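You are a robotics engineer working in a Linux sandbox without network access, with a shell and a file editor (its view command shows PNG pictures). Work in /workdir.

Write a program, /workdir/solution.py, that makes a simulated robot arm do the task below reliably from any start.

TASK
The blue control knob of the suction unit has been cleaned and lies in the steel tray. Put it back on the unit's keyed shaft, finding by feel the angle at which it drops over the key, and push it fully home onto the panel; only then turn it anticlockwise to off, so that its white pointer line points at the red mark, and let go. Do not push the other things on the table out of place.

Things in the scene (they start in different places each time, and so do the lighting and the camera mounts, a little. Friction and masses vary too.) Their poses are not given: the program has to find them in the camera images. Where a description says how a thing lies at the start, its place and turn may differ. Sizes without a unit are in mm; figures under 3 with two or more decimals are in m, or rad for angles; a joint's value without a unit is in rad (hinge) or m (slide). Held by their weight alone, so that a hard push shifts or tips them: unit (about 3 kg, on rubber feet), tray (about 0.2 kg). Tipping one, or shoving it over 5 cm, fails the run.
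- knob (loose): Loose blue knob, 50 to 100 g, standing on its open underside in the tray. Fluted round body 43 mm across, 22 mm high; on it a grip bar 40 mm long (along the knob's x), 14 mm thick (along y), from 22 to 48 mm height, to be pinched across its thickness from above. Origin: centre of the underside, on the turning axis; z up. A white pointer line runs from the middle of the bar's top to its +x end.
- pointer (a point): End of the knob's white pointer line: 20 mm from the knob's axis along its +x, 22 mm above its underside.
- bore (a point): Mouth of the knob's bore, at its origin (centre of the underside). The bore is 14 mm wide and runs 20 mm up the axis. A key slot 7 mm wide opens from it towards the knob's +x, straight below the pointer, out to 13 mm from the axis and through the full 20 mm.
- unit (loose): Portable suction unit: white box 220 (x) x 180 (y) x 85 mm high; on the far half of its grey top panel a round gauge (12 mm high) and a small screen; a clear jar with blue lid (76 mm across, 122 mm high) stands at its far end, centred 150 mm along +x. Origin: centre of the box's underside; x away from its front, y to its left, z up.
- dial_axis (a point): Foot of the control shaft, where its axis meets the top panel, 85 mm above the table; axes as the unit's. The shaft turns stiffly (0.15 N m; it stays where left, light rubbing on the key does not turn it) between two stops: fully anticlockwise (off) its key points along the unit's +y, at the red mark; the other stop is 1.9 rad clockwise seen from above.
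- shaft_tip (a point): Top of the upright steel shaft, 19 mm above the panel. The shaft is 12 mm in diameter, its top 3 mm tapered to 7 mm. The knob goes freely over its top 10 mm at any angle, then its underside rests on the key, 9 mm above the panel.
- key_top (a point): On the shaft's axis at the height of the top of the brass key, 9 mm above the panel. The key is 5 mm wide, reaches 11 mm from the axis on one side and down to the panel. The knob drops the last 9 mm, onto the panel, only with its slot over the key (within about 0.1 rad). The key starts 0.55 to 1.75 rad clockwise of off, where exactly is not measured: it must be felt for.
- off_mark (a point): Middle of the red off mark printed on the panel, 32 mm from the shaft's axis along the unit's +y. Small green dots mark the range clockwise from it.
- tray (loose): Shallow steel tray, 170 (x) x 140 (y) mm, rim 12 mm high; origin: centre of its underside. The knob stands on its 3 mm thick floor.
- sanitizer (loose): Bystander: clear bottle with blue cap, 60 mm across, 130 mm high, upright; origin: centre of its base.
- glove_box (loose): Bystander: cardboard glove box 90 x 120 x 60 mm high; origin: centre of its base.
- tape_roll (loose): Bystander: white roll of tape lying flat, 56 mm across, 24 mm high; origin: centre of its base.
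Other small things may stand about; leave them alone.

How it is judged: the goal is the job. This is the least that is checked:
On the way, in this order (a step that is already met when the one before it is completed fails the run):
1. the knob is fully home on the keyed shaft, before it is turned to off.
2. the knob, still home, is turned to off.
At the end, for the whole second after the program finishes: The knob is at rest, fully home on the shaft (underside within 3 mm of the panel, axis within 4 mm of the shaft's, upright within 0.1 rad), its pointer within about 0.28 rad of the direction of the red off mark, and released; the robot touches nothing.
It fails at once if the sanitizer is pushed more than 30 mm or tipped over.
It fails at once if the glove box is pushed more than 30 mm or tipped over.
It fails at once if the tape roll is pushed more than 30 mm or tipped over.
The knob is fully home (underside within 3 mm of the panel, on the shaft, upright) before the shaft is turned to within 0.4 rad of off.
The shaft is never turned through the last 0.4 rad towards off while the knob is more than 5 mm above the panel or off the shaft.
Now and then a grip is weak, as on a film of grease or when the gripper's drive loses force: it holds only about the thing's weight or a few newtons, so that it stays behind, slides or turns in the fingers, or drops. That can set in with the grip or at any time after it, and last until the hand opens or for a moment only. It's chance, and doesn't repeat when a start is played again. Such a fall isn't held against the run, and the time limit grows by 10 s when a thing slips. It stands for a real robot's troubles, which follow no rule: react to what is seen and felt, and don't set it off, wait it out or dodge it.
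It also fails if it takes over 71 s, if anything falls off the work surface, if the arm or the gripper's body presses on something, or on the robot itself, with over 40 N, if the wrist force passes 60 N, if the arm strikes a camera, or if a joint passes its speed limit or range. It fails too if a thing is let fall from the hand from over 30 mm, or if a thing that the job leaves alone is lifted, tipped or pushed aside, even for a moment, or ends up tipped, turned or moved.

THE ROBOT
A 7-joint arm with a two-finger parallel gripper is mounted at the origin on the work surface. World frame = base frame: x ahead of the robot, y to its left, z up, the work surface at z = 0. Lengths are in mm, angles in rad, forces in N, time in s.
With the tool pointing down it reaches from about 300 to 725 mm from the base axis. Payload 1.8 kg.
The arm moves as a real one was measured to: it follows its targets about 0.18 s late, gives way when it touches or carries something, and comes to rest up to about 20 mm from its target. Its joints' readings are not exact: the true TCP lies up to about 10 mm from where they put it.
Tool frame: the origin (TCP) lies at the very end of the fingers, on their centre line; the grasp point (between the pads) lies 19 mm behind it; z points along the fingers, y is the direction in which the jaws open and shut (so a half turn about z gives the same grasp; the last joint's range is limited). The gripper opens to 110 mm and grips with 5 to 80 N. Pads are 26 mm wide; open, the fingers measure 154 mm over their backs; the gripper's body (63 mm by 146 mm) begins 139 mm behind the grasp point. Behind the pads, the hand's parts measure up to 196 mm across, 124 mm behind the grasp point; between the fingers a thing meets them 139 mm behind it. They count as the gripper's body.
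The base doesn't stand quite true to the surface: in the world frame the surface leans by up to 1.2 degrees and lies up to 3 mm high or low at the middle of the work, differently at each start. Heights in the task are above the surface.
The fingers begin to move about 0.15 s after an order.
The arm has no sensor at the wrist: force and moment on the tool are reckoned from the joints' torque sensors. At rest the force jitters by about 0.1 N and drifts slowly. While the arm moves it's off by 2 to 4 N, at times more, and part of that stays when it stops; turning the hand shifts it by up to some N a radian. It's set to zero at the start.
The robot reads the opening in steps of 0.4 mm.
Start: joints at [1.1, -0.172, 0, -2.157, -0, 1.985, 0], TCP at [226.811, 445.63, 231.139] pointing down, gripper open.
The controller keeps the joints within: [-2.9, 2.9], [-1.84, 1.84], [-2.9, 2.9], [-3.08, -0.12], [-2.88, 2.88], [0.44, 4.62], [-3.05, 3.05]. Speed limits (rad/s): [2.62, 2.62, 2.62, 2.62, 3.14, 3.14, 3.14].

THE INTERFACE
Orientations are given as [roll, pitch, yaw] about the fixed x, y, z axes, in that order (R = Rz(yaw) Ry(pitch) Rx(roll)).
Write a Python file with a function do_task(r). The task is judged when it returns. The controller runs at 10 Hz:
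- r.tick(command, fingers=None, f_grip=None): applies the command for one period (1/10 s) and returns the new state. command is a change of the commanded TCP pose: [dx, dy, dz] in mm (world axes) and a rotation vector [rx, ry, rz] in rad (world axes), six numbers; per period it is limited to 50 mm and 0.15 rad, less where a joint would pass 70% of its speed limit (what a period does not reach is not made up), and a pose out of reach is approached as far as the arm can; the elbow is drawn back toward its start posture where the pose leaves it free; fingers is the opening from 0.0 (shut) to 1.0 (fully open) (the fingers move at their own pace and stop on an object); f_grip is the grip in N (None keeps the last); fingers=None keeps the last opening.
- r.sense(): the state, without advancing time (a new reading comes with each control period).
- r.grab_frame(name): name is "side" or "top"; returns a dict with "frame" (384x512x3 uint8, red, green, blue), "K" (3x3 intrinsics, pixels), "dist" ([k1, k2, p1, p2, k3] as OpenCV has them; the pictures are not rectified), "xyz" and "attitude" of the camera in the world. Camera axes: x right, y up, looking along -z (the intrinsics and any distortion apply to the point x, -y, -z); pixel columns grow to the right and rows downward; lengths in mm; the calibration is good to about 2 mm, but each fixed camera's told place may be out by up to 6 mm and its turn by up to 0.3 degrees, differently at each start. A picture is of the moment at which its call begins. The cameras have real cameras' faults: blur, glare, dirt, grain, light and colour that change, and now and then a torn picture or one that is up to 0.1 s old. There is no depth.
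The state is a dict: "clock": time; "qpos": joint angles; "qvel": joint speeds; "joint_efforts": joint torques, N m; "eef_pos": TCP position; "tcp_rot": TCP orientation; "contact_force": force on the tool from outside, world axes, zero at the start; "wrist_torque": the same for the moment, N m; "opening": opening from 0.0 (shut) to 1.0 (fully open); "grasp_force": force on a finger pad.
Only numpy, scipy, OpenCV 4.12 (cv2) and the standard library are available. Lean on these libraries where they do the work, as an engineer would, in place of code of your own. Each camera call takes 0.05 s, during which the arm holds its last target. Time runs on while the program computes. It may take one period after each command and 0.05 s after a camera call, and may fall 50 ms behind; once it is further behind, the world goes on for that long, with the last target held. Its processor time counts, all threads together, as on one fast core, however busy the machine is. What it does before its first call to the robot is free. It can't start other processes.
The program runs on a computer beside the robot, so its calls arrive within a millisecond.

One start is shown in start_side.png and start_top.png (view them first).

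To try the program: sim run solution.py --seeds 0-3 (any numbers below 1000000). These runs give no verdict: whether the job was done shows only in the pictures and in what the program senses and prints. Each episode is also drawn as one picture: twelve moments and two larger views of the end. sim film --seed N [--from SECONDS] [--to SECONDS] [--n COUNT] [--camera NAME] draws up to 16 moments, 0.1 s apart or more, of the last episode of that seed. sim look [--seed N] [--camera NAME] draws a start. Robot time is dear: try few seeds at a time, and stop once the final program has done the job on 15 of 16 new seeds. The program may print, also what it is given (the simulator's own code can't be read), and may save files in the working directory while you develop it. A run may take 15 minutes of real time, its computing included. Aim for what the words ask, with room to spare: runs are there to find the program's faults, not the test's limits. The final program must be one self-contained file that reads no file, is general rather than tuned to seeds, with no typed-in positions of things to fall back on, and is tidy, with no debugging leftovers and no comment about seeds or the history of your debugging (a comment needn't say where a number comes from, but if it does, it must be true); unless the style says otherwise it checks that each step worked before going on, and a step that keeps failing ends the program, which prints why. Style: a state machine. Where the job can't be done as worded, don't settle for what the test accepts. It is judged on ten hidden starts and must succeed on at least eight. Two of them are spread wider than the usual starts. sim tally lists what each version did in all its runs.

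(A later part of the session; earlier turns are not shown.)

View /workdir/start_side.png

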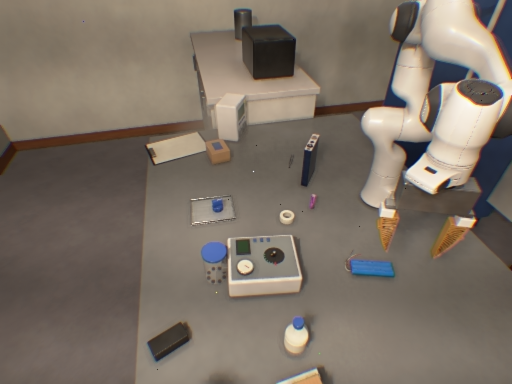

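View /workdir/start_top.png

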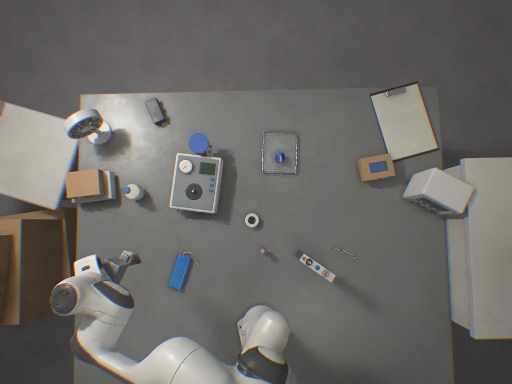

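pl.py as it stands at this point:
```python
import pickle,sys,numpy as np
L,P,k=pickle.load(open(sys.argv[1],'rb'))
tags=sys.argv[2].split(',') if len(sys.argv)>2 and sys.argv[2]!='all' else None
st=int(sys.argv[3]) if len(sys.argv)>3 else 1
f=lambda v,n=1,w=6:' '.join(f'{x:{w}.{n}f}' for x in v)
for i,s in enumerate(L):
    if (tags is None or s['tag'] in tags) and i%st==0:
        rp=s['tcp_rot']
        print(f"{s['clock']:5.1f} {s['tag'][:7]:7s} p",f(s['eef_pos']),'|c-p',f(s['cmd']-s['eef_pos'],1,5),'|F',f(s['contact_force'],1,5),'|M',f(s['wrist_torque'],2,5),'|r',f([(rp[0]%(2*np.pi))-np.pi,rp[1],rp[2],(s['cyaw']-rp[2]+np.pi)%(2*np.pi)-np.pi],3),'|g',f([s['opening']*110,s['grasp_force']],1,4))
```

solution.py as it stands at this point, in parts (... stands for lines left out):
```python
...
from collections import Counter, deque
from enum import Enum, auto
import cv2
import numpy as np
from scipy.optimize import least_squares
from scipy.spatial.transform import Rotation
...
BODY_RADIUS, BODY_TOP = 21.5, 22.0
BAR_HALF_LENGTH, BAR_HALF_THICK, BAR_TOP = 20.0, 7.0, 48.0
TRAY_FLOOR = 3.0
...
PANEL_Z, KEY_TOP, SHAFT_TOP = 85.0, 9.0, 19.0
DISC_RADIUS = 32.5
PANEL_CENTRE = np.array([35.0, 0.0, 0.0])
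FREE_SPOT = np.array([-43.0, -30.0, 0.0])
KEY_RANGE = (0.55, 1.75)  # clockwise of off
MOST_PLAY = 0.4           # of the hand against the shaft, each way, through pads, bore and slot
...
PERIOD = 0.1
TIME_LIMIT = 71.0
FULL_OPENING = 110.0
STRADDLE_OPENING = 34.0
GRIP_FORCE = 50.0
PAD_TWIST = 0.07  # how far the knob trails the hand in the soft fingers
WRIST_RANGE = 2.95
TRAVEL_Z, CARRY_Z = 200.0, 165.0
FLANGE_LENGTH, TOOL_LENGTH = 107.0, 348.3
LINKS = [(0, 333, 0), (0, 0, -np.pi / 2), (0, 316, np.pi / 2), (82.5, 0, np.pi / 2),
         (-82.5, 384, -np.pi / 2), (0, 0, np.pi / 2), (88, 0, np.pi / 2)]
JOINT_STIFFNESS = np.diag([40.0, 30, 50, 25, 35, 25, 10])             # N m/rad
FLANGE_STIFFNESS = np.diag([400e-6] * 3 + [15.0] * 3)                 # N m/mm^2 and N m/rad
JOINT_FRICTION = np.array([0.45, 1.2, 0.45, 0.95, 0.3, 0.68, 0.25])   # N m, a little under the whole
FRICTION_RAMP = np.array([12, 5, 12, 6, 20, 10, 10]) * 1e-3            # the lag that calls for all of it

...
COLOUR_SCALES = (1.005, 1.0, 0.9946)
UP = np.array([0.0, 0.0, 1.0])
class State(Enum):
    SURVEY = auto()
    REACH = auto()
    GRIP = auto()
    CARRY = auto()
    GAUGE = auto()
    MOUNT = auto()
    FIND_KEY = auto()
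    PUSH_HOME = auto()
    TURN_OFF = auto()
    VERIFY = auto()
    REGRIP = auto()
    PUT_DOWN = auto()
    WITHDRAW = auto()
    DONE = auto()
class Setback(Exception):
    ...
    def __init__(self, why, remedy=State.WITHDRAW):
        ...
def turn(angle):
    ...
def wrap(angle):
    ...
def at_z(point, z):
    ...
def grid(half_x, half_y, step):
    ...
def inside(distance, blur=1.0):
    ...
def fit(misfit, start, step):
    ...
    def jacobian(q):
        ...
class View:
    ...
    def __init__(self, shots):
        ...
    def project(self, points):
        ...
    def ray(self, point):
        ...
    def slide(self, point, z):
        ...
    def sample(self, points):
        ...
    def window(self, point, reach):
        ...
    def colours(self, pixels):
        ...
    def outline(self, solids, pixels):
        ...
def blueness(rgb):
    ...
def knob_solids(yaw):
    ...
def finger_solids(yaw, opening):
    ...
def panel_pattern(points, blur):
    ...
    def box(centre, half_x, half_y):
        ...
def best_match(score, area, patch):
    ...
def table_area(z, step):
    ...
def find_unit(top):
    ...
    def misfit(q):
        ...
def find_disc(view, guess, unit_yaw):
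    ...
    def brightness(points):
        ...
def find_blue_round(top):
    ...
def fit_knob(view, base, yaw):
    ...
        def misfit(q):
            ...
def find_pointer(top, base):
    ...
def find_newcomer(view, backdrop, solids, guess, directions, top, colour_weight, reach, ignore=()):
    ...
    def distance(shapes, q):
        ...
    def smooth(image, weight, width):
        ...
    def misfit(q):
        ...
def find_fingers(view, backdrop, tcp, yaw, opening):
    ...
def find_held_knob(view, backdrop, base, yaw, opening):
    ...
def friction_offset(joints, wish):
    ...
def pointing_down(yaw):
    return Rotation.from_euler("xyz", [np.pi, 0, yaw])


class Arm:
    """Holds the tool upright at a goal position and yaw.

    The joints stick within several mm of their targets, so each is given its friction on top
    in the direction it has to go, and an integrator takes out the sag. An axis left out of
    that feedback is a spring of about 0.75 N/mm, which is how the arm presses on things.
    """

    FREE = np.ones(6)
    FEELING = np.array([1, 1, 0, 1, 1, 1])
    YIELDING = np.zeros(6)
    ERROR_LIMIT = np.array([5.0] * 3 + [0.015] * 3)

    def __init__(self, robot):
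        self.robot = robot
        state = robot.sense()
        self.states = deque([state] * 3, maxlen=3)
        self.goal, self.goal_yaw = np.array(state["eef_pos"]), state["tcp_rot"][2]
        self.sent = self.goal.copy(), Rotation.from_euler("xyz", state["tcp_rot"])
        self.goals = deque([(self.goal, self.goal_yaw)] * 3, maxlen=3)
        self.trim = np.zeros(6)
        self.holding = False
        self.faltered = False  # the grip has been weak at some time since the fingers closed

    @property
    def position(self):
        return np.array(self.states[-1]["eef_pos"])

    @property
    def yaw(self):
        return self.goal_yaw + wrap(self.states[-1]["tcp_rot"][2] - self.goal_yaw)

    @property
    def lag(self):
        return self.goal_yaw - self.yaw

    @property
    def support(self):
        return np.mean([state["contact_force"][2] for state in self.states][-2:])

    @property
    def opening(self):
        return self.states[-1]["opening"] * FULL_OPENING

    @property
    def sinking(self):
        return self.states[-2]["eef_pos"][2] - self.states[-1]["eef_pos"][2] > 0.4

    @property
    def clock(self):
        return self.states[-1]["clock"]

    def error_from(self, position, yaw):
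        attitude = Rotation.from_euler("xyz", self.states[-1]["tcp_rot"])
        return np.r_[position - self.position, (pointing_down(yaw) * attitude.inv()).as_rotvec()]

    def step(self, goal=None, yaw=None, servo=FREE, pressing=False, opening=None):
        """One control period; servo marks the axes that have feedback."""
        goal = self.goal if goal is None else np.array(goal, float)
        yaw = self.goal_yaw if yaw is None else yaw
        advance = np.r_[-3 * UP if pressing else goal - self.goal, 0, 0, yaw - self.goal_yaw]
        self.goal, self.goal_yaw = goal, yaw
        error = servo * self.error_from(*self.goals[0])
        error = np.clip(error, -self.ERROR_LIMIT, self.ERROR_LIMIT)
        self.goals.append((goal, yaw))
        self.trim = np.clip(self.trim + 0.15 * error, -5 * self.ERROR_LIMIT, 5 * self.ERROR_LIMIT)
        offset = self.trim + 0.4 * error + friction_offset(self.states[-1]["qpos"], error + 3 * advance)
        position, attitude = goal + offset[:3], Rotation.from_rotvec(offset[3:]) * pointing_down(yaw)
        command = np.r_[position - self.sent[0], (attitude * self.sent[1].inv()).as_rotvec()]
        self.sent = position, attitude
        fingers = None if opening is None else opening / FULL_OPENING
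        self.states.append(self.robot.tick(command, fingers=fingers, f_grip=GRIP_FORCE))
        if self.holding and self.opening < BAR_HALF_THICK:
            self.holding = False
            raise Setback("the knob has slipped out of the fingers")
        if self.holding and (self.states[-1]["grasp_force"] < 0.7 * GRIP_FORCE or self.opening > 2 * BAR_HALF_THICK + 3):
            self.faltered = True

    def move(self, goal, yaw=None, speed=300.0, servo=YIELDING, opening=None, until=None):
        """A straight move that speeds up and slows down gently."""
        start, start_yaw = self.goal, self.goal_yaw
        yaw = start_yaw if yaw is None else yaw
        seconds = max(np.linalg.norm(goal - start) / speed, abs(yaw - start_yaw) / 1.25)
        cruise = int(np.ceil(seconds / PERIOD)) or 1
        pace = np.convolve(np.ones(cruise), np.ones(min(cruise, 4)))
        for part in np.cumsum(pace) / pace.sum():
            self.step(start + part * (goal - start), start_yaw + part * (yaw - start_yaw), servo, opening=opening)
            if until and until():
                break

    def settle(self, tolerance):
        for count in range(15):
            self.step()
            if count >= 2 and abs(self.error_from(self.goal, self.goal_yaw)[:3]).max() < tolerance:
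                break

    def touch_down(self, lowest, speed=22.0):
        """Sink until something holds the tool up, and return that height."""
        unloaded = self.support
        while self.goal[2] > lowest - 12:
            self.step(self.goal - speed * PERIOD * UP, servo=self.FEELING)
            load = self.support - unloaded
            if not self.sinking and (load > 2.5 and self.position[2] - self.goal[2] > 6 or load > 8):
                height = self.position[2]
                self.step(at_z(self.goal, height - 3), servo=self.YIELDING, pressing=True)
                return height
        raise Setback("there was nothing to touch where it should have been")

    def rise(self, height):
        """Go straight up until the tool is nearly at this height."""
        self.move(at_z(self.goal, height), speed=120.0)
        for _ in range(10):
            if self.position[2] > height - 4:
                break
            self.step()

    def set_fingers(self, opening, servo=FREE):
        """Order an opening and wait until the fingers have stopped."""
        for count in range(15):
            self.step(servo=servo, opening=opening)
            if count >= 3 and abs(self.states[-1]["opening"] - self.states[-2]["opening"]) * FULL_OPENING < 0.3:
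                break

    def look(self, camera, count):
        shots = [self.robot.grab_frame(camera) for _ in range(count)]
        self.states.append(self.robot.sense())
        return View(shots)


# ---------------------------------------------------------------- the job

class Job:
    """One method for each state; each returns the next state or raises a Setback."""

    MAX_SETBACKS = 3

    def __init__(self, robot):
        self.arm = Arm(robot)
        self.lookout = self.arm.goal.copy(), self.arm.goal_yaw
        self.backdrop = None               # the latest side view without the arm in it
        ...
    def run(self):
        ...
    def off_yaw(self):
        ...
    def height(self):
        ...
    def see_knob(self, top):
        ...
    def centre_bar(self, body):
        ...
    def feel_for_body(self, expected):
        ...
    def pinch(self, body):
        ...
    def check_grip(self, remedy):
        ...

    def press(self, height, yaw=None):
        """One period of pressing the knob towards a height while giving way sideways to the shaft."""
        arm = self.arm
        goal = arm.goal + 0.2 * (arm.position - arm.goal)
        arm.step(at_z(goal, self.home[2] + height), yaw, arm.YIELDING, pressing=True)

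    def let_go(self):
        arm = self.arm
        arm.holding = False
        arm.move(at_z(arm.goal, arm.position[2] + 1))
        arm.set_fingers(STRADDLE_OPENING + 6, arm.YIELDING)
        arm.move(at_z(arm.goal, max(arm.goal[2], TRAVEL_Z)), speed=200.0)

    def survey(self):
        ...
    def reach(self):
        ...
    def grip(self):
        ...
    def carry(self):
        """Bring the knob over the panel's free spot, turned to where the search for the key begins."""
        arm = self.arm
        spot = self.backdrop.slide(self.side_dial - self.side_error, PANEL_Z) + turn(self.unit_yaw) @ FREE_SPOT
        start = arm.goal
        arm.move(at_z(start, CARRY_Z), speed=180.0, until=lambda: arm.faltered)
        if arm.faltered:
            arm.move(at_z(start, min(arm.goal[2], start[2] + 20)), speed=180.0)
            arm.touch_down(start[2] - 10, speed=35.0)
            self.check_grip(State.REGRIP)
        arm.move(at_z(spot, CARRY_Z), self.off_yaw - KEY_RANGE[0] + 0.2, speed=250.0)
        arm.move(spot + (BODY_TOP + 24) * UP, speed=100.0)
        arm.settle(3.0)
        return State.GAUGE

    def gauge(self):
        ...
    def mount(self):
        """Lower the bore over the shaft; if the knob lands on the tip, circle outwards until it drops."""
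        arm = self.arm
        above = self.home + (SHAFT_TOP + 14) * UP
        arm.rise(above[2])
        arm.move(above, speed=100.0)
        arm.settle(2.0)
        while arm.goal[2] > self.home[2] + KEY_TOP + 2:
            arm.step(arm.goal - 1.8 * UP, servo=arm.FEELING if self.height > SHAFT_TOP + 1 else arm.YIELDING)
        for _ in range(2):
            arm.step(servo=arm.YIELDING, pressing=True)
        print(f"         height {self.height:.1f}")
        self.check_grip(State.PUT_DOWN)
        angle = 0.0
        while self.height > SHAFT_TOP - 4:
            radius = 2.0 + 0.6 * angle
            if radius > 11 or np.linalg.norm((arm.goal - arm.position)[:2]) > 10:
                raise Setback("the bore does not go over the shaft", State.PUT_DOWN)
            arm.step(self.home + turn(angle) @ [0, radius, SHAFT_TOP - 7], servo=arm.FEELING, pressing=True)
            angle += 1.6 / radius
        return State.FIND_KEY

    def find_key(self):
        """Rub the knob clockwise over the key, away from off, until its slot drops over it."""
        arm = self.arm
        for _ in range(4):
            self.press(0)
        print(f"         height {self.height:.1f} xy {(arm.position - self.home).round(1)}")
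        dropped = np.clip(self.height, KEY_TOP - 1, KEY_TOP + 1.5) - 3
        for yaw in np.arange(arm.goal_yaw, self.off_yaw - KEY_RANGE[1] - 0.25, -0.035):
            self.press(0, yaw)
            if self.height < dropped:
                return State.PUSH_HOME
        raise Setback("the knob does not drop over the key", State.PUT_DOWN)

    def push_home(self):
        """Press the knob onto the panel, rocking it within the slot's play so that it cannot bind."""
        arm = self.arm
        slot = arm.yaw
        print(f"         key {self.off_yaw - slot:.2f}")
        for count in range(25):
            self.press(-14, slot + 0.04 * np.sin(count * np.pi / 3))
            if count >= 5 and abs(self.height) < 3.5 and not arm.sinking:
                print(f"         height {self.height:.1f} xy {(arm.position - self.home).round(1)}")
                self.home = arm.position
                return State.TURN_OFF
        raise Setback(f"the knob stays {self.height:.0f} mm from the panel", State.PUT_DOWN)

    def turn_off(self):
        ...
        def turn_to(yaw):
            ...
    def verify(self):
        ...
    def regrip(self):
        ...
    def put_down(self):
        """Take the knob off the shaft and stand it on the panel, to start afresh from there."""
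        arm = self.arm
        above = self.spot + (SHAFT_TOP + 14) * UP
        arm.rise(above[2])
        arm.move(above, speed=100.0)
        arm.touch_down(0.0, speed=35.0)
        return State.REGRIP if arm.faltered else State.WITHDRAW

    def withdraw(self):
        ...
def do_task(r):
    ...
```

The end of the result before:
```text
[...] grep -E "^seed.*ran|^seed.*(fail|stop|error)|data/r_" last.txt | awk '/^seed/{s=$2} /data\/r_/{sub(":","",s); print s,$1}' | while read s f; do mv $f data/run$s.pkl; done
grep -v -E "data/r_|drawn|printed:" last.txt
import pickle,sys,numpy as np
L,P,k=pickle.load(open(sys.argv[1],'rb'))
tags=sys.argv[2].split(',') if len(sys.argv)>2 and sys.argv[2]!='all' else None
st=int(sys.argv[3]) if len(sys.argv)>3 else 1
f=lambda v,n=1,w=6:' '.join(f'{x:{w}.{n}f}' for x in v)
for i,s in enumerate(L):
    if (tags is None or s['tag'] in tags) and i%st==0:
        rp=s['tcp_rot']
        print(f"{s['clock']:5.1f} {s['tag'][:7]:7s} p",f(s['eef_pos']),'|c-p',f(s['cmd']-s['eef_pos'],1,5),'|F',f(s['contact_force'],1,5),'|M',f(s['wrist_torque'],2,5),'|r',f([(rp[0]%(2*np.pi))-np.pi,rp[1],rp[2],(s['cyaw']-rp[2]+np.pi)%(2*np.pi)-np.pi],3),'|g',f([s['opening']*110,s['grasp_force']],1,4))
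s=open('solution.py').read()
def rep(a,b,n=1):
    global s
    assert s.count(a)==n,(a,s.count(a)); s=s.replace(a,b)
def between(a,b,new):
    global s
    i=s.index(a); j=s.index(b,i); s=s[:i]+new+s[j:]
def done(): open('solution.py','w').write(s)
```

```bash
cd /workdir && cat > gf.py <<'E'
import pickle,sys,numpy as np,itertools
for n in sys.argv[1:]:
    L,P,k=pickle.load(open(f'data/run{n}.pkl','rb'))
    print('==',n)
    for tag,g in itertools.groupby(L,lambda s:s['tag']):
        g=list(g)
        runs=[(key,len(list(h))) for key,h in itertools.groupby(g,lambda s:(int(round(s['grasp_force']/10)*10), int(round(s['opening']*110/4)*4) if s['opening']*110<22 else 99))]
        print(f"{g[0]['clock']:5.1f} {tag:9s}",' '.join(f"{a}N/{b}x{c}" for (a,b),c in runs))
E
python3 gf.py 110 113 114; cat last.txt | grep -v "^ *[a-z]" | grep -i -E "fail|seed|FAULT" | head -40
```

```text
== 110
  1.4 reach     0N/99x45
  6.2 grip      0N/99x44 50N/12x2
 10.8 carry     50N/12x54
 16.2 gauge     50N/12x16
 18.2 mount     50N/12x72
 25.4 put_down  50N/12x28
 28.2 withdraw  50N/12x2 0N/20x1 0N/99x34
 32.5 reach     0N/99x28
 35.6 grip      0N/99x49 50N/12x1 20N/12x1 10N/12x2
 40.9 carry     10N/12x9 10N/16x1
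 41.9 withdraw  10N/16x1 10N/12x1 0N/99x35
 46.2 reach     0N/99x29
 49.4 grip      0N/99x50 50N/12x2
 54.6 carry     20N/12x1 0N/12x3 10N/12x2 50N/12x2
 55.4 regrip    50N/12x2 0N/20x1 0N/99x30 50N/12x2
 58.9 carry     50N/12x20
 60.9 gauge     50N/12x15
 62.9 mount     50N/12x34
 66.3 find_key  50N/12x26
 68.9 push_home 50N/12x6
 69.5 turn_off  50N/12x48
 74.3 verify    50N/12x2 0N/20x1 0N/99x12
== 113
  1.2 reach     0N/99x37
  5.1 grip      0N/99x46 50N/12x2
  9.9 carry     50N/12x33
 13.2 gauge     50N/12x14
 15.1 mount     50N/12x9 0N/12x25
 18.5 put_down  0N/12x25 10N/12x3
 21.3 regrip    10N/12x1 50N/12x1 0N/20x1 0N/99x31 50N/12x2
 24.9 carry     10N/12x9
 25.8 regrip    10N/12x2 0N/99x30 50N/12x2
 29.2 carry     50N/12x18
 31.0 gauge     50N/12x14
 32.8 mount     50N/12x34
 36.2 find_key  50N/12x13
 37.5 push_home 50N/12x6
 38.1 turn_off  50N/12x41
 42.2 verify    50N/12x2 0N/20x1 0N/99x29
== 114
  1.1 reach     0N/99x26
  4.0 grip      0N/99x47 50N/12x2
  8.9 carry     50N/12x19 10N/12x2 50N/12x19
 12.9 gauge     50N/12x16
 14.5 regrip    50N/12x2 0N/20x1 0N/99x30 50N/12x2
 18.0 carry     50N/12x14 10N/12x1 50N/12x3
 19.8 gauge     50N/12x13
 21.1 regrip    50N/12x2 0N/20x1 0N/99x33 50N/12x2
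 24.9 carry     20N/12x8
 25.7 regrip    20N/12x2 0N/20x1 0N/99x30 50N/12x2
 29.2 carry     50N/12x18
 31.0 gauge     50N/12x15
 32.9 mount     50N/12x33
 36.2 find_key  50N/12x12
 37.4 push_home 50N/12x6
 38.0 turn_off  50N/12x41
 42.1 verify    50N/12x2 0N/20x1 0N/99x32
    FAULT weak_turn
     25.4 s  TURN_OFF failed: the grip has been weak, so the knob may have shifted in it
    FAULT weak_lift
     11.9 s  CARRY failed: the grip has been weak, so the knob may have shifted in it
    FAULT drop_mount
     16.9 s  MOUNT failed: the knob has slipped out of the fingers
    FAULT miss-8
     25.3 s  MOUNT failed: the bore does not go over the shaft
     41.8 s  CARRY failed: there was nothing to touch where it should have been
     55.3 s  CARRY failed: the grip has been weak, so the knob may have shifted in it
    FAULT drop_sweep
     23.3 s  TURN_OFF failed: the grip has been weak, so the knob may have shifted in it
    FAULT weak_mount
     18.4 s  MOUNT failed: the grip has been weak, so the knob may have shifted in it
     25.7 s  CARRY failed: the grip has been weak, so the knob may have shifted in it
    FAULT blink_carry
     14.4 s  GAUGE failed: the grip has been weak, so the knob may have shifted in it
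     21.0 s  GAUGE failed: the grip has been weak, so the knob may have shifted in it
     25.6 s  CARRY failed: the grip has been weak, so the knob may have shifted in it
    FAULT drop_mid
     10.4 s  CARRY failed: the knob has slipped out of the fingers
     13.4 s  SURVEY failed: the knob is not seen standing upright
     14.8 s  SURVEY failed: the knob is not seen standing upright
     16.1 s  SURVEY failed: the knob is not seen standing upright
    Giving up: SURVEY keeps failing (the knob is not seen standing upright).
```

```bash
cd /workdir && python3 pl.py data/run110.pkl grip,carry | awk '($1>40.0 && $1<42)||($1>54 && $1<55.5)'; python3 pl.py data/run114.pkl carry,regrip | awk '($1>24.4 && $1<25.9)||($1>19.1&&$1<19.7)'; sim tally | tail -30
```

```text
 40.1 grip    p  492.5 -247.4  107.7 |c-p  -0.1  -2.5  -2.8 |F   0.7   0.5   0.8 |M -0.14  0.03  0.01 |r  0.002 -0.007  1.337  0.005 |g 34.0  0.0
 40.2 grip    p  492.4 -247.9  105.8 |c-p   0.0  -2.0  -1.3 |F   0.7   1.2   1.5 |M -0.18 -0.02  0.09 |r  0.002 -0.007  1.337  0.005 |g 34.0  0.2
 40.3 grip    p  492.6 -248.2  105.0 |c-p  -0.2  -1.7  -0.6 |F   0.0   1.0   1.6 |M -0.14 -0.13  0.11 |r  0.002 -0.007  1.336  0.005 |g 34.0  0.2
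 40.4 grip    p  492.7 -248.1  105.0 |c-p  -0.2  -1.8  -0.6 |F  -2.3   1.4   6.3 |M -0.28  0.84  0.13 |r  0.001 -0.007  1.337  0.005 |g 24.9  3.0
 40.5 grip    p  493.0 -248.4  105.8 |c-p  -0.6  -1.5  -1.3 |F   0.4   1.3   0.1 |M -0.31 -0.01  0.13 |r -0.000 -0.007  1.336  0.005 |g 11.9 50.3
 40.6 grip    p  493.0 -248.2  105.7 |c-p  -0.6  -1.7  -1.3 |F   0.2   1.4   0.9 |M -0.41  0.11  0.15 |r  0.000 -0.007  1.337  0.005 |g 12.6 16.0
 40.7 grip    p  493.0 -248.2  105.7 |c-p  -0.6  -1.7  -1.3 |F   0.1   1.3   1.3 |M -0.35  0.08  0.14 |r -0.000 -0.007  1.336  0.005 |g 13.3  8.8
 40.8 grip    p  493.0 -248.2  105.7 |c-p  -0.6  -1.7  -1.2 |F   0.1   1.4   1.3 |M -0.38  0.08  0.16 |r -0.000 -0.008  1.336  0.005 |g 13.3  8.7
 40.9 carry   p  493.0 -248.2  105.7 |c-p  -0.6  -1.7   2.5 |F   0.1   1.3   1.6 |M -0.37  0.09  0.16 |r -0.000 -0.008  1.336  0.005 |g 13.3  8.7
 41.0 carry   p  493.2 -248.2  105.9 |c-p  -0.7  -1.7   2.3 |F   0.3   1.3   0.0 |M -0.32  0.03  0.14 |r -0.001 -0.008  1.336  0.005 |g 13.3  8.6
 41.1 carry   p  493.4 -247.9  106.1 |c-p  -0.9  -2.0  -1.3 |F   0.6   0.8  -0.2 |M -0.21  0.06  0.08 |r -0.001 -0.008  1.337  0.005 |g 13.3  8.7
 41.2 carry   p  493.2 -247.8  105.8 |c-p  -0.8  -2.1  -4.6 |F   0.7   1.1   1.4 |M -0.20 -0.01  0.10 |r -0.000 -0.008  1.338  0.004 |g 13.3  8.7
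 41.3 carry   p  493.0 -248.1  105.3 |c-p  -0.6  -1.8  -7.6 |F  -0.4   1.4   3.2 |M -0.10  0.14  0.13 |r -0.001 -0.006  1.340  0.002 |g 13.3  9.0
 41.4 carry   p  492.8 -248.4  104.7 |c-p  -0.4  -1.5 -10.5 |F  -1.1   1.9   5.6 |M -0.00  0.35  0.15 |r -0.001 -0.005  1.341  0.001 |g 13.3  9.1
 41.5 carry   p  492.7 -248.7  104.2 |c-p  -0.2  -1.2 -13.5 |F  -1.3   1.8   7.4 |M  0.12  0.65  0.08 |r -0.002 -0.004  1.341  0.001 |g 13.7  9.1
 41.6 carry   p  492.5 -249.0  103.8 |c-p  -0.0  -0.9 -16.5 |F  -2.4   2.2   9.1 |M  0.14  0.82  0.15 |r -0.002 -0.004  1.340  0.002 |g 13.7  9.2
 41.7 carry   p  492.2 -249.4  103.3 |c-p   0.3  -0.5 -19.6 |F  -3.0   2.1  11.0 |M  0.26  1.02  0.11 |r -0.003 -0.003  1.340  0.002 |g 13.7  9.3
 41.8 carry   p  491.9 -249.7  102.9 |c-p   0.5  -0.1 -22.6 |F  -3.2   2.1  12.9 |M  0.32  1.31  0.07 |r -0.003 -0.003  1.340  0.001 |g 14.0  9.5
 54.1 grip    p  494.3 -251.6  105.1 |c-p  -0.9  -1.7  -1.5 |F   0.8   2.0   0.1 |M -0.41  0.15  0.19 |r  0.001 -0.007  1.437  0.004 |g 34.0  0.2
 54.2 grip    p  494.3 -251.9  104.5 |c-p  -0.8  -1.4  -0.9 |F   0.3   1.4  -0.5 |M -0.41  0.01  0.18 |r  0.000 -0.007  1.437  0.005 |g 34.0  0.0
 54.3 grip    p  494.2 -251.8  104.4 |c-p  -0.7  -1.4  -0.8 |F  -2.5   1.6   3.5 |M -0.61  0.77  0.23 |r  0.000 -0.007  1.437  0.005 |g 24.9  2.6
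 54.4 grip    p  494.5 -252.2  105.3 |c-p  -1.1  -1.1  -1.6 |F   0.8   1.4  -1.1 |M -0.39  0.15  0.13 |r -0.001 -0.007  1.436  0.005 |g 11.2 50.0
 54.5 grip    p  494.6 -252.0  105.2 |c-p  -1.2  -1.3  -1.6 |F   0.6   1.0  -0.5 |M -0.39  0.28  0.09 |r -0.001 -0.007  1.437  0.005 |g 11.2 50.0
 54.6 carry   p  494.7 -251.8  105.3 |c-p  -1.3  -1.5   2.2 |F   1.0   1.1   0.7 |M -0.41  0.14  0.09 |r -0.001 -0.007  1.437  0.005 |g 13.0 16.4
 54.7 carry   p  495.1 -251.8  105.8 |c-p  -1.6  -1.5   1.7 |F   0.7   1.1  -0.6 |M -0.34  0.21  0.09 |r -0.003 -0.007  1.437  0.004 |g 13.7  4.8
 54.8 carry   p  495.3 -251.6  106.1 |c-p  -1.9  -1.6  -2.1 |F   0.6   1.5  -0.6 |M -0.42  0.30  0.13 |r -0.003 -0.008  1.437  0.004 |g 13.7  5.0
 54.9 carry   p  495.0 -251.8  105.9 |c-p  -1.6  -1.5  -5.4 |F   1.0   1.0   0.1 |M -0.28  0.11  0.07 |r -0.003 -0.007  1.438  0.003 |g 13.7  5.0
 55.0 carry   p  494.7 -252.2  105.1 |c-p  -1.3  -1.1  -8.1 |F   0.3   1.0   1.6 |M -0.22  0.33  0.07 |r -0.003 -0.005  1.440  0.002 |g 13.7  5.5
 55.1 carry   p  494.4 -252.6  104.4 |c-p  -0.9  -0.6 -11.0 |F   0.0   0.5   4.0 |M  0.01  0.62 -0.02 |r -0.003 -0.003  1.441  0.001 |g 13.7  5.4
 55.2 carry   p  494.4 -253.0  104.1 |c-p  -0.9  -0.3 -14.1 |F  -0.9   1.3   8.0 |M  0.34  0.88 -0.00 |r -0.004 -0.003  1.441  0.001 |g 11.2 50.7
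 55.3 carry   p  494.4 -252.9  104.1 |c-p  -1.0  -0.3  -3.0 |F  -1.2   1.2   8.9 |M  0.26  0.94 -0.01 |r -0.004 -0.003  1.441  0.001 |g 11.2 50.8
 19.2 carry   p  445.2 -175.2  151.7 |c-p   1.7  -0.8 -14.3 |F  -1.0   0.4  -0.2 |M -0.16 -0.16 -0.14 |r  0.006 -0.001  1.338  0.001 |g 11.6 49.9
 19.3 carry   p  445.1 -175.3  143.7 |c-p   1.8  -0.8 -10.6 |F  -0.1   0.7   0.1 |M -0.29  0.02 -0.05 |r  0.006 -0.001  1.338  0.001 |g 11.6 49.9
 19.4 carry   p  444.7 -175.2  136.4 |c-p   2.2  -0.8  -5.4 |F   0.1   0.6  -0.5 |M -0.21  0.03 -0.02 |r  0.009 -0.001  1.338  0.001 |g 13.0 11.3
 19.5 carry   p  444.4 -175.1  131.3 |c-p   2.5  -0.9  -0.3 |F  -0.7   0.7  -1.2 |M -0.20 -0.12 -0.13 |r  0.011 -0.001  1.338  0.002 |g 10.5 50.0
 19.6 carry   p  444.3 -175.1  129.7 |c-p   2.6  -0.9   1.3 |F  -0.7   0.3  -1.3 |M -0.04 -0.06 -0.08 |r  0.011 -0.001  1.339  0.001 |g 10.5 50.0
 24.5 regrip  p  445.8 -175.7  106.6 |c-p   1.5  -0.6  -0.9 |F  -0.5   1.6  -0.7 |M -0.28 -0.19 -0.17 |r  0.008 -0.001  1.339  0.000 |g 34.0  0.1
 24.6 regrip  p  445.7 -175.7  106.5 |c-p   1.6  -0.7  -0.9 |F  -0.4   1.7  -0.6 |M -0.26 -0.10 -0.15 |r  0.008 -0.001  1.339  0.000 |g 24.9  0.0
 24.7 regrip  p  446.0 -175.8  106.9 |c-p   1.3  -0.6  -1.3 |F  -0.9   1.8  -0.0 |M -0.25 -0.10 -0.17 |r  0.007 -0.001  1.339  0.000 |g 11.2 49.9
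 24.8 regrip  p  446.0 -175.8  106.9 |c-p   1.3  -0.5  -1.2 |F  -0.5   1.6  -0.1 |M -0.21 -0.14 -0.16 |r  0.007 -0.001  1.339  0.000 |g 11.2 49.9
 24.9 carry   p  446.0 -175.9  106.9 |c-p   1.3  -0.5   2.4 |F  -0.1   1.7   0.8 |M -0.32 -0.26 -0.17 |r  0.007 -0.001  1.339  0.000 |g 12.3 22.0
 25.0 carry   p  446.2 -175.9  107.4 |c-p   1.1  -0.5   2.0 |F  -0.3   1.4  -1.1 |M -0.25 -0.11 -0.13 |r  0.006 -0.001  1.339  0.000 |g 12.3 20.9
 25.1 carry   p  446.3 -175.9  107.6 |c-p   0.9  -0.4  -1.8 |F  -0.2   1.9  -1.3 |M -0.29 -0.04 -0.13 |r  0.005 -0.001  1.339  0.000 |g 12.3 20.9
 25.2 carry   p  446.3 -175.9  107.4 |c-p   1.0  -0.4  -5.1 |F  -0.0   1.8  -0.5 |M -0.32 -0.02 -0.13 |r  0.005 -0.001  1.339  0.000 |g 12.3 20.9
 25.3 carry   p  446.3 -176.1  106.4 |c-p   0.9  -0.3  -7.5 |F  -0.0   1.9   2.5 |M -0.38  0.30 -0.06 |r  0.004 -0.001  1.339  0.000 |g 12.6 20.9
 25.4 carry   p  446.6 -176.3  105.4 |c-p   0.7  -0.0 -10.1 |F  -1.4   1.8   4.6 |M -0.19  0.44 -0.10 |r  0.001 -0.000  1.339  0.000 |g 12.6 21.3
 25.5 carry   p  447.0 -176.6  105.0 |c-p   0.2   0.2 -13.2 |F  -1.5   2.1   5.8 |M -0.09  0.52 -0.06 |r -0.001  0.000  1.339  0.000 |g 12.6 21.1
 25.6 carry   p  447.4 -176.7  104.6 |c-p  -0.1   0.4  -2.6 |F  -2.3   2.5   7.4 |M -0.11  0.67 -0.11 |r -0.003  0.000  1.339  0.000 |g 12.6 21.2
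 25.7 regrip  p  447.4 -176.8  104.7 |c-p  -0.0   0.0   0.9 |F  -1.6   2.5   5.4 |M -0.07  0.62 -0.10 |r -0.004  0.000  1.339  0.000 |g 12.6 20.8
 25.8 regrip  p  447.6 -176.8  105.7 |c-p  -0.3   0.1  -0.0 |F  -0.1   2.2  -0.3 |M -0.12  0.02 -0.09 |r -0.005  0.001  1.339 -0.000 |g 12.6 20.1
versions 1-3: 19 runs
version 4, dev.py: 4 runs, on seeds 0-3; peak wrist force 10 N, highest fall 0 mm, largest shift of a thing to be left alone 0 mm
version 5, e3.py: 1 runs, on seeds 3; peak wrist force 2 N, highest fall 0 mm, largest shift of a thing to be left alone 0 mm
version 6, e3.py: 1 runs, on seeds 3; peak wrist force 2 N, highest fall 0 mm, largest shift of a thing to be left alone 0 mm
version 7, e3.py: 1 runs, on seeds 3; peak wrist force 3 N, highest fall 0 mm, largest shift of a thing to be left alone 0 mm
version 8, dev.py: 8 runs, on seeds 3-10; peak wrist force 14 N, highest fall 0 mm, largest shift of a thing to be left alone 0 mm
version 9, e4.py: 2 runs, on seeds 8-9; peak wrist force 2 N, highest fall 0 mm, largest shift of a thing to be left alone 0 mm
version 10, dev.py: 8 runs, on seeds 11-18; peak wrist force 12 N, highest fall 0 mm, largest shift of a thing to be left alone 0 mm
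version 11, cap.py: 48 runs, on seeds 100-147; peak wrist force 0 N, highest fall 0 mm, largest shift of a thing to be left alone 0 mm
version 12, dev.py: 6 runs, on seeds 16,104,111,124,134,143; peak wrist force 13 N, highest fall 0 mm, largest shift of a thing to be left alone 0 mm
version 13, dev.py: 2 runs, on seeds 19-20; peak wrist force 11 N, highest fall 0 mm, largest shift of a thing to be left alone 0 mm
version 14, dev.py: 8 runs, on seeds 100-103,105-108; peak wrist force 13 N, highest fall 101 mm, largest shift of a thing to be left alone 0 mm
version 15, dev.py: 8 runs, on seeds 102-103,109-110,112-115; peak wrist force 14 N, highest fall 112 mm, largest shift of a thing to be left alone 6 mm
The program as it stands hasn't run.
```

```bash
cd /workdir && python3 - <<'E'
import pickle,numpy as np
L,P,k=pickle.load(open('data/run110.pkl','rb'))
M=[s for s in L if s['tag']=='mount' and s['clock']<26]
h=M[25]['cmd']
for s in M[22::2]:
    print(f"{s['clock']:.1f}",(s['cmd']-h).round(1),(np.array(s['eef_pos'])-h).round(1),np.round(s['contact_force'],1),np.round(s['wrist_torque'],2))
print(h,k['home'],k['home0'])
E
```

```text
20.4 [0.  0.  5.4] [-1.3  0.5 10.1] [0.5 1.  0. ] [-0.2   0.04  0.09]
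20.6 [0.  0.  1.8] [-0.6  0.5  6. ] [ 0.7 -1.  -0.2] [ 0.1   0.07 -0.14]
20.8 [ 0.   0.  -1.8] [0.  0.2 1.9] [ 0.2 -0.9 -0.4] [ 0.05 -0.02 -0.11]
21.0 [ 0.   0.  -5.4] [0.2 0.2 1. ] [-1.2 -0.6  3. ] [ 0.2   0.36 -0.09]
21.2 [ 0.  0. -9.] [0.2 0.2 0.8] [-2.  -0.5  5.3] [ 0.24  0.53 -0.09]
21.4 [ 0.  0. -9.] [0.3 0.2 0.7] [-2.2 -0.6  6.3] [ 0.29  0.66 -0.1 ]
21.6 [-1.8  1.7 -6.6] [0.3 0.3 0.7] [-2.4 -0.8  6.3] [ 0.14  0.62 -0.07]
21.8 [-2.9 -1.3 -6.6] [0.3 0.2 0.7] [-2.3 -0.2  6.3] [ 0.43  0.43 -0.08]
22.0 [-0.7 -3.7 -6.6] [0.2 0.  0.7] [-2.2  0.8  6.6] [ 0.74  0.28 -0.08]
22.2 [ 2.5 -3.4 -6.6] [ 0.1 -0.2  0.7] [-2.1  1.7  6.1] [ 0.96  0.3  -0.08]
22.4 [ 4.6 -0.9 -6.6] [ 0.2 -0.1  0.7] [-2.4  1.3  6.2] [ 0.82  0.41 -0.04]
22.6 [ 4.6  2.3 -6.6] [0.5 0.1 0.9] [-2.7  0.3  5. ] [ 0.29  0.5  -0.  ]
22.8 [ 2.6  4.8 -6.6] [2.4 0.4 1.3] [-1.5 -0.3  4.2] [-0.1   0.33  0.02]
23.0 [-0.5  5.8 -6.6] [4.1 1.9 1.4] [-1.2 -1.1  4.1] [-0.12 -0.02 -0.06]
23.2 [-3.6  5.  -6.6] [4.3 2.5 1.1] [-1.2 -1.7  7.2] [-0.04  0.15 -0.11]
23.4 [-5.9  2.7 -6.6] [3.9 2.4 1.3] [ 0.9 -1.   5.7] [ 0.08 -0.59 -0.11]
23.6 [-6.7 -0.4 -6.6] [-0.4  2.9  0.1] [2.1 0.9 4.7] [ 0.07 -0.54  0.  ]
23.8 [-6.1 -3.6 -6.6] [-0.9  1.9 -0.2] [2.9 2.3 7. ] [ 0.76 -0.61 -0.02]
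24.0 [-4.1 -6.1 -6.6] [-1.4  0.3  0.1] [3.3 5.  7. ] [ 1.32 -0.63  0.07]
24.2 [-1.2 -7.5 -6.6] [-1.5 -0.   0.1] [3.  5.4 6.6] [ 1.66 -0.62  0.04]
24.4 [ 2.  -7.5 -6.6] [-1.3 -0.6  0.4] [1.4 5.9 5.7] [ 2.09  0.   -0.03]
24.6 [ 5.  -6.3 -6.6] [-1.  -0.9  0.6] [-0.4  6.2  5.5] [1.95 0.52 0.06]
24.8 [ 7.3 -4.  -6.6] [-0.3 -1.1  0.5] [-3.3  6.4  7.1] [1.97 1.39 0.1 ]
25.0 [ 8.5 -1.  -6.6] [ 3.7 -4.2  1.5] [-1.6  1.3  4.6] [0.28 0.03 0.07]
25.2 [ 8.5  2.2 -6.6] [ 5.4 -6.5  1.4] [-0.9  0.8  5.6] [-0.29  0.39  0.15]
[ 534.66465474 -215.94840774  124.73090704] [ 528.85168577 -217.76976805  108.70549204] [ 531.25058049 -221.0009112   106.97694846]
```

```bash
cd /workdir && cp solution.py prev15.py && python3 - <<'E'
exec(open('ed.py').read())
rep('''    @property
    def sinking(self):
        return self.states[-2]["eef_pos"][2] - self.states[-1]["eef_pos"][2] > 0.4
''','''    @property
    def sinking_speed(self):
        return (self.states[-2]["eef_pos"][2] - self.states[-1]["eef_pos"][2]) / PERIOD
''')
rep('''            if not self.sinking and (load > 2.5 and self.position[2] - self.goal[2] > 6 or load > 8):
''','''            stalled = self.sinking_speed < 0.2 * speed
            if stalled and (load > 2.5 and self.position[2] - self.goal[2] > 6 or load > 8):
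''')
rep("abs(self.height) < 3.5 and not arm.sinking:","abs(self.height) < 3.5 and arm.sinking_speed < 4:")
rep("MAX_SETBACKS = 3","MAX_SETBACKS = 4")
rep('''        start = arm.goal
        arm.move(at_z(start, CARRY_Z), speed=180.0, until=lambda: arm.faltered)
''','''        start = arm.goal
        level = CARRY_Z if start[2] < PANEL_Z else start[2] + OVER_SHAFT
        arm.move(at_z(start, level), speed=180.0, until=lambda: arm.faltered)
''')
rep("arm.move(at_z(spot, CARRY_Z), self.off_yaw","arm.move(at_z(spot, level), self.off_yaw")
rep("(SHAFT_TOP + 14) * UP","OVER_SHAFT * UP",2)
rep("TRAVEL_Z, CARRY_Z = 200.0, 165.0\n","TRAVEL_Z, CARRY_Z = 200.0, 165.0\nOVER_SHAFT = SHAFT_TOP + 14\n")
between('''        angle = 0.0
        while self.height > SHAFT_TOP - 4:''','''    def find_key(self):''','''        if self.height > SHAFT_TOP - 4:
            self.circle_for_bore()
        return State.FIND_KEY

''')
rep('''    def let_go(self):
''','''    def circle_for_bore(self):
        """Slide the knob lightly over the shaft's tip in widening circles until it drops."""
        arm = self.arm
        landed, angle = self.height, 0.0
        while self.height > landed - 2.5:
            radius = 2.0 + 0.6 * angle
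            if radius > 11 or np.linalg.norm((arm.goal - arm.position)[:2]) > 12:
                raise Setback("the bore does not go over the shaft", State.PUT_DOWN)
            arm.step(self.home + turn(angle) @ [0, radius, landed - 4], servo=arm.FEELING, pressing=True)
            angle += 1.4 / radius
        arm.step(arm.position - 4 * UP, servo=arm.YIELDING, pressing=True)

    def let_go(self):
''')
done()
E
python3 - <<'E'
import pickle
for n in (102,103,110,112,113,114):
    L,P,k=pickle.load(open(f'/workdir/data/run{n}.pkl','rb')); print(n,int(P[0][2][0]['xyz'][0]*1000))
s=open('/workdir/inj.py').read()
s=s.replace("375735: 'weak_turn'","375735: 'miss-6'").replace("373954: 'weak_lift'","373954: 'weak_grip'").replace("352686: 'drop_sweep'","352686: 'miss5'")
s=s.replace("('weak_lift','carry',6)","('weak_lift','carry',6),('weak_grip','carry',1)")
s=s.replace("                if first and n=='grip' and fl=='bar'","                if first and n=='mount' and fl=='miss-6': job.home+=[-6,1,0]\n                if first and n=='mount' and fl=='miss5': job.home+=[5,-3,0]\n                if first and n=='grip' and fl=='bar'")
open('/workdir/inj.py','w').write(s)
E
./goi.sh 102,103,110,112 | grep -v -E "knob \[|side error|dial \[|touched"
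```

```text
102 375735
103 373954
110 353899
112 352686
113 384523
114 388650
seed 102: ran (39.06 s, 1.26 s of it while the program computed)
  peaks (forces smoothed over 0.04 s; joint_speed as a share of its limit): {'wrist_N': 13.54, 'joint_speed': 0.34}
      0.0 s  SURVEY
      0.6 s  REACH
      6.0 s  GRIP
     10.9 s  CARRY
    FAULT miss-6
     16.0 s  GAUGE
             base [-45.4 -35.1   0. ] blue 0.18 home [450.8 155.6 106.7]
     17.9 s  MOUNT
             height 19.9
     25.9 s  FIND_KEY
             height 10.0 xy [ 5.8 -3.3 10. ]
     29.2 s  PUSH_HOME
             key 1.25
             height 1.3 xy [ 6.2 -3.2  1.3]
     29.8 s  TURN_OFF
             stop at 0.31
     34.6 s  VERIFY
             pointer error -0.06 at [-0.9 -2.4  0. ]
    The knob is home and turned to off.
seed 103: ran (39.98 s, 0.98 s of it while the program computed)
  peaks (forces smoothed over 0.04 s; joint_speed as a share of its limit): {'wrist_N': 11.53, 'joint_speed': 0.53}
      0.0 s  SURVEY
      0.6 s  REACH
      5.0 s  GRIP
      9.9 s  CARRY
    FAULT weak_grip
     10.6 s  CARRY failed: the grip has been weak, so the knob may have shifted in it
     10.6 s  REGRIP
     14.3 s  CARRY
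     19.0 s  GAUGE
             base [-36.3 -23.4   0. ] blue 0.23 home [ 539.6 -246.   106.5]
     20.8 s  MOUNT
             height 10.3
     24.2 s  FIND_KEY
             height 9.7 xy [1.4 0.1 9.7]
     28.3 s  PUSH_HOME
             key 1.54
             height 1.0 xy [ 4.7 -1.4  1. ]
     28.9 s  TURN_OFF
             stop at 0.37
     34.6 s  VERIFY
             pointer error -0.05 at [-0.9 -2.5  0. ]
    The knob is home and turned to off.
seed 110: ran (57.42 s, 1.02 s of it while the program computed)
  peaks (forces smoothed over 0.04 s; joint_speed as a share of its limit): {'wrist_N': 14.29, 'joint_speed': 0.5}
      0.0 s  SURVEY
      0.6 s  REACH
      5.8 s  GRIP
     10.5 s  CARRY
    FAULT miss-8
     15.9 s  GAUGE
             base [-42.5 -30.6   0. ] blue 0.28 home [ 536.6 -208.   106.1]
     17.8 s  MOUNT
             height 19.3
     25.0 s  MOUNT failed: the bore does not go over the shaft
     25.0 s  PUT_DOWN
     27.8 s  WITHDRAW
     31.5 s  SURVEY
     32.1 s  REACH
     35.2 s  GRIP
     40.4 s  CARRY
     41.3 s  GAUGE
             base [-39.8 -25.6   0. ] blue 0.36 home [ 531.8 -220.4  105.4]
     43.2 s  MOUNT
             height 10.7
     46.7 s  FIND_KEY
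             height 10.3 xy [ 0.4 -0.6 10.3]
     49.3 s  PUSH_HOME
             key 1.02
             height 1.7 xy [-1.5  3.   1.7]
     49.9 s  TURN_OFF
             stop at 0.35
     54.6 s  VERIFY
    The knob was felt to go home and turn to off; no time is left to look.
seed 112: ran (42.49 s, 0.89 s of it while the program computed)
  peaks (forces smoothed over 0.04 s; joint_speed as a share of its limit): {'wrist_N': 10.72, 'joint_speed': 0.34}
      0.0 s  SURVEY
      0.6 s  REACH
      5.0 s  GRIP
      9.8 s  CARRY
    FAULT miss5
     12.0 s  CARRY failed: the grip has been weak, so the knob may have shifted in it
     12.0 s  REGRIP
     15.8 s  CARRY
     19.5 s  GAUGE
             base [-39.4 -22.1   0. ] blue 0.36 home [517.6 108.  103.7]
     21.5 s  MOUNT
             height 19.1
     27.6 s  FIND_KEY
             height 9.8 xy [-5.9  1.5  9.8]
     31.6 s  PUSH_HOME
             key 1.51
             height 0.9 xy [-7.4 11.1  0.9]
     32.2 s  TURN_OFF
             stop at 0.38
     37.8 s  VERIFY
             pointer error 0.03 at [ 0.9 -1.2  0. ]
    The knob is home and turned to off.
4 run
```

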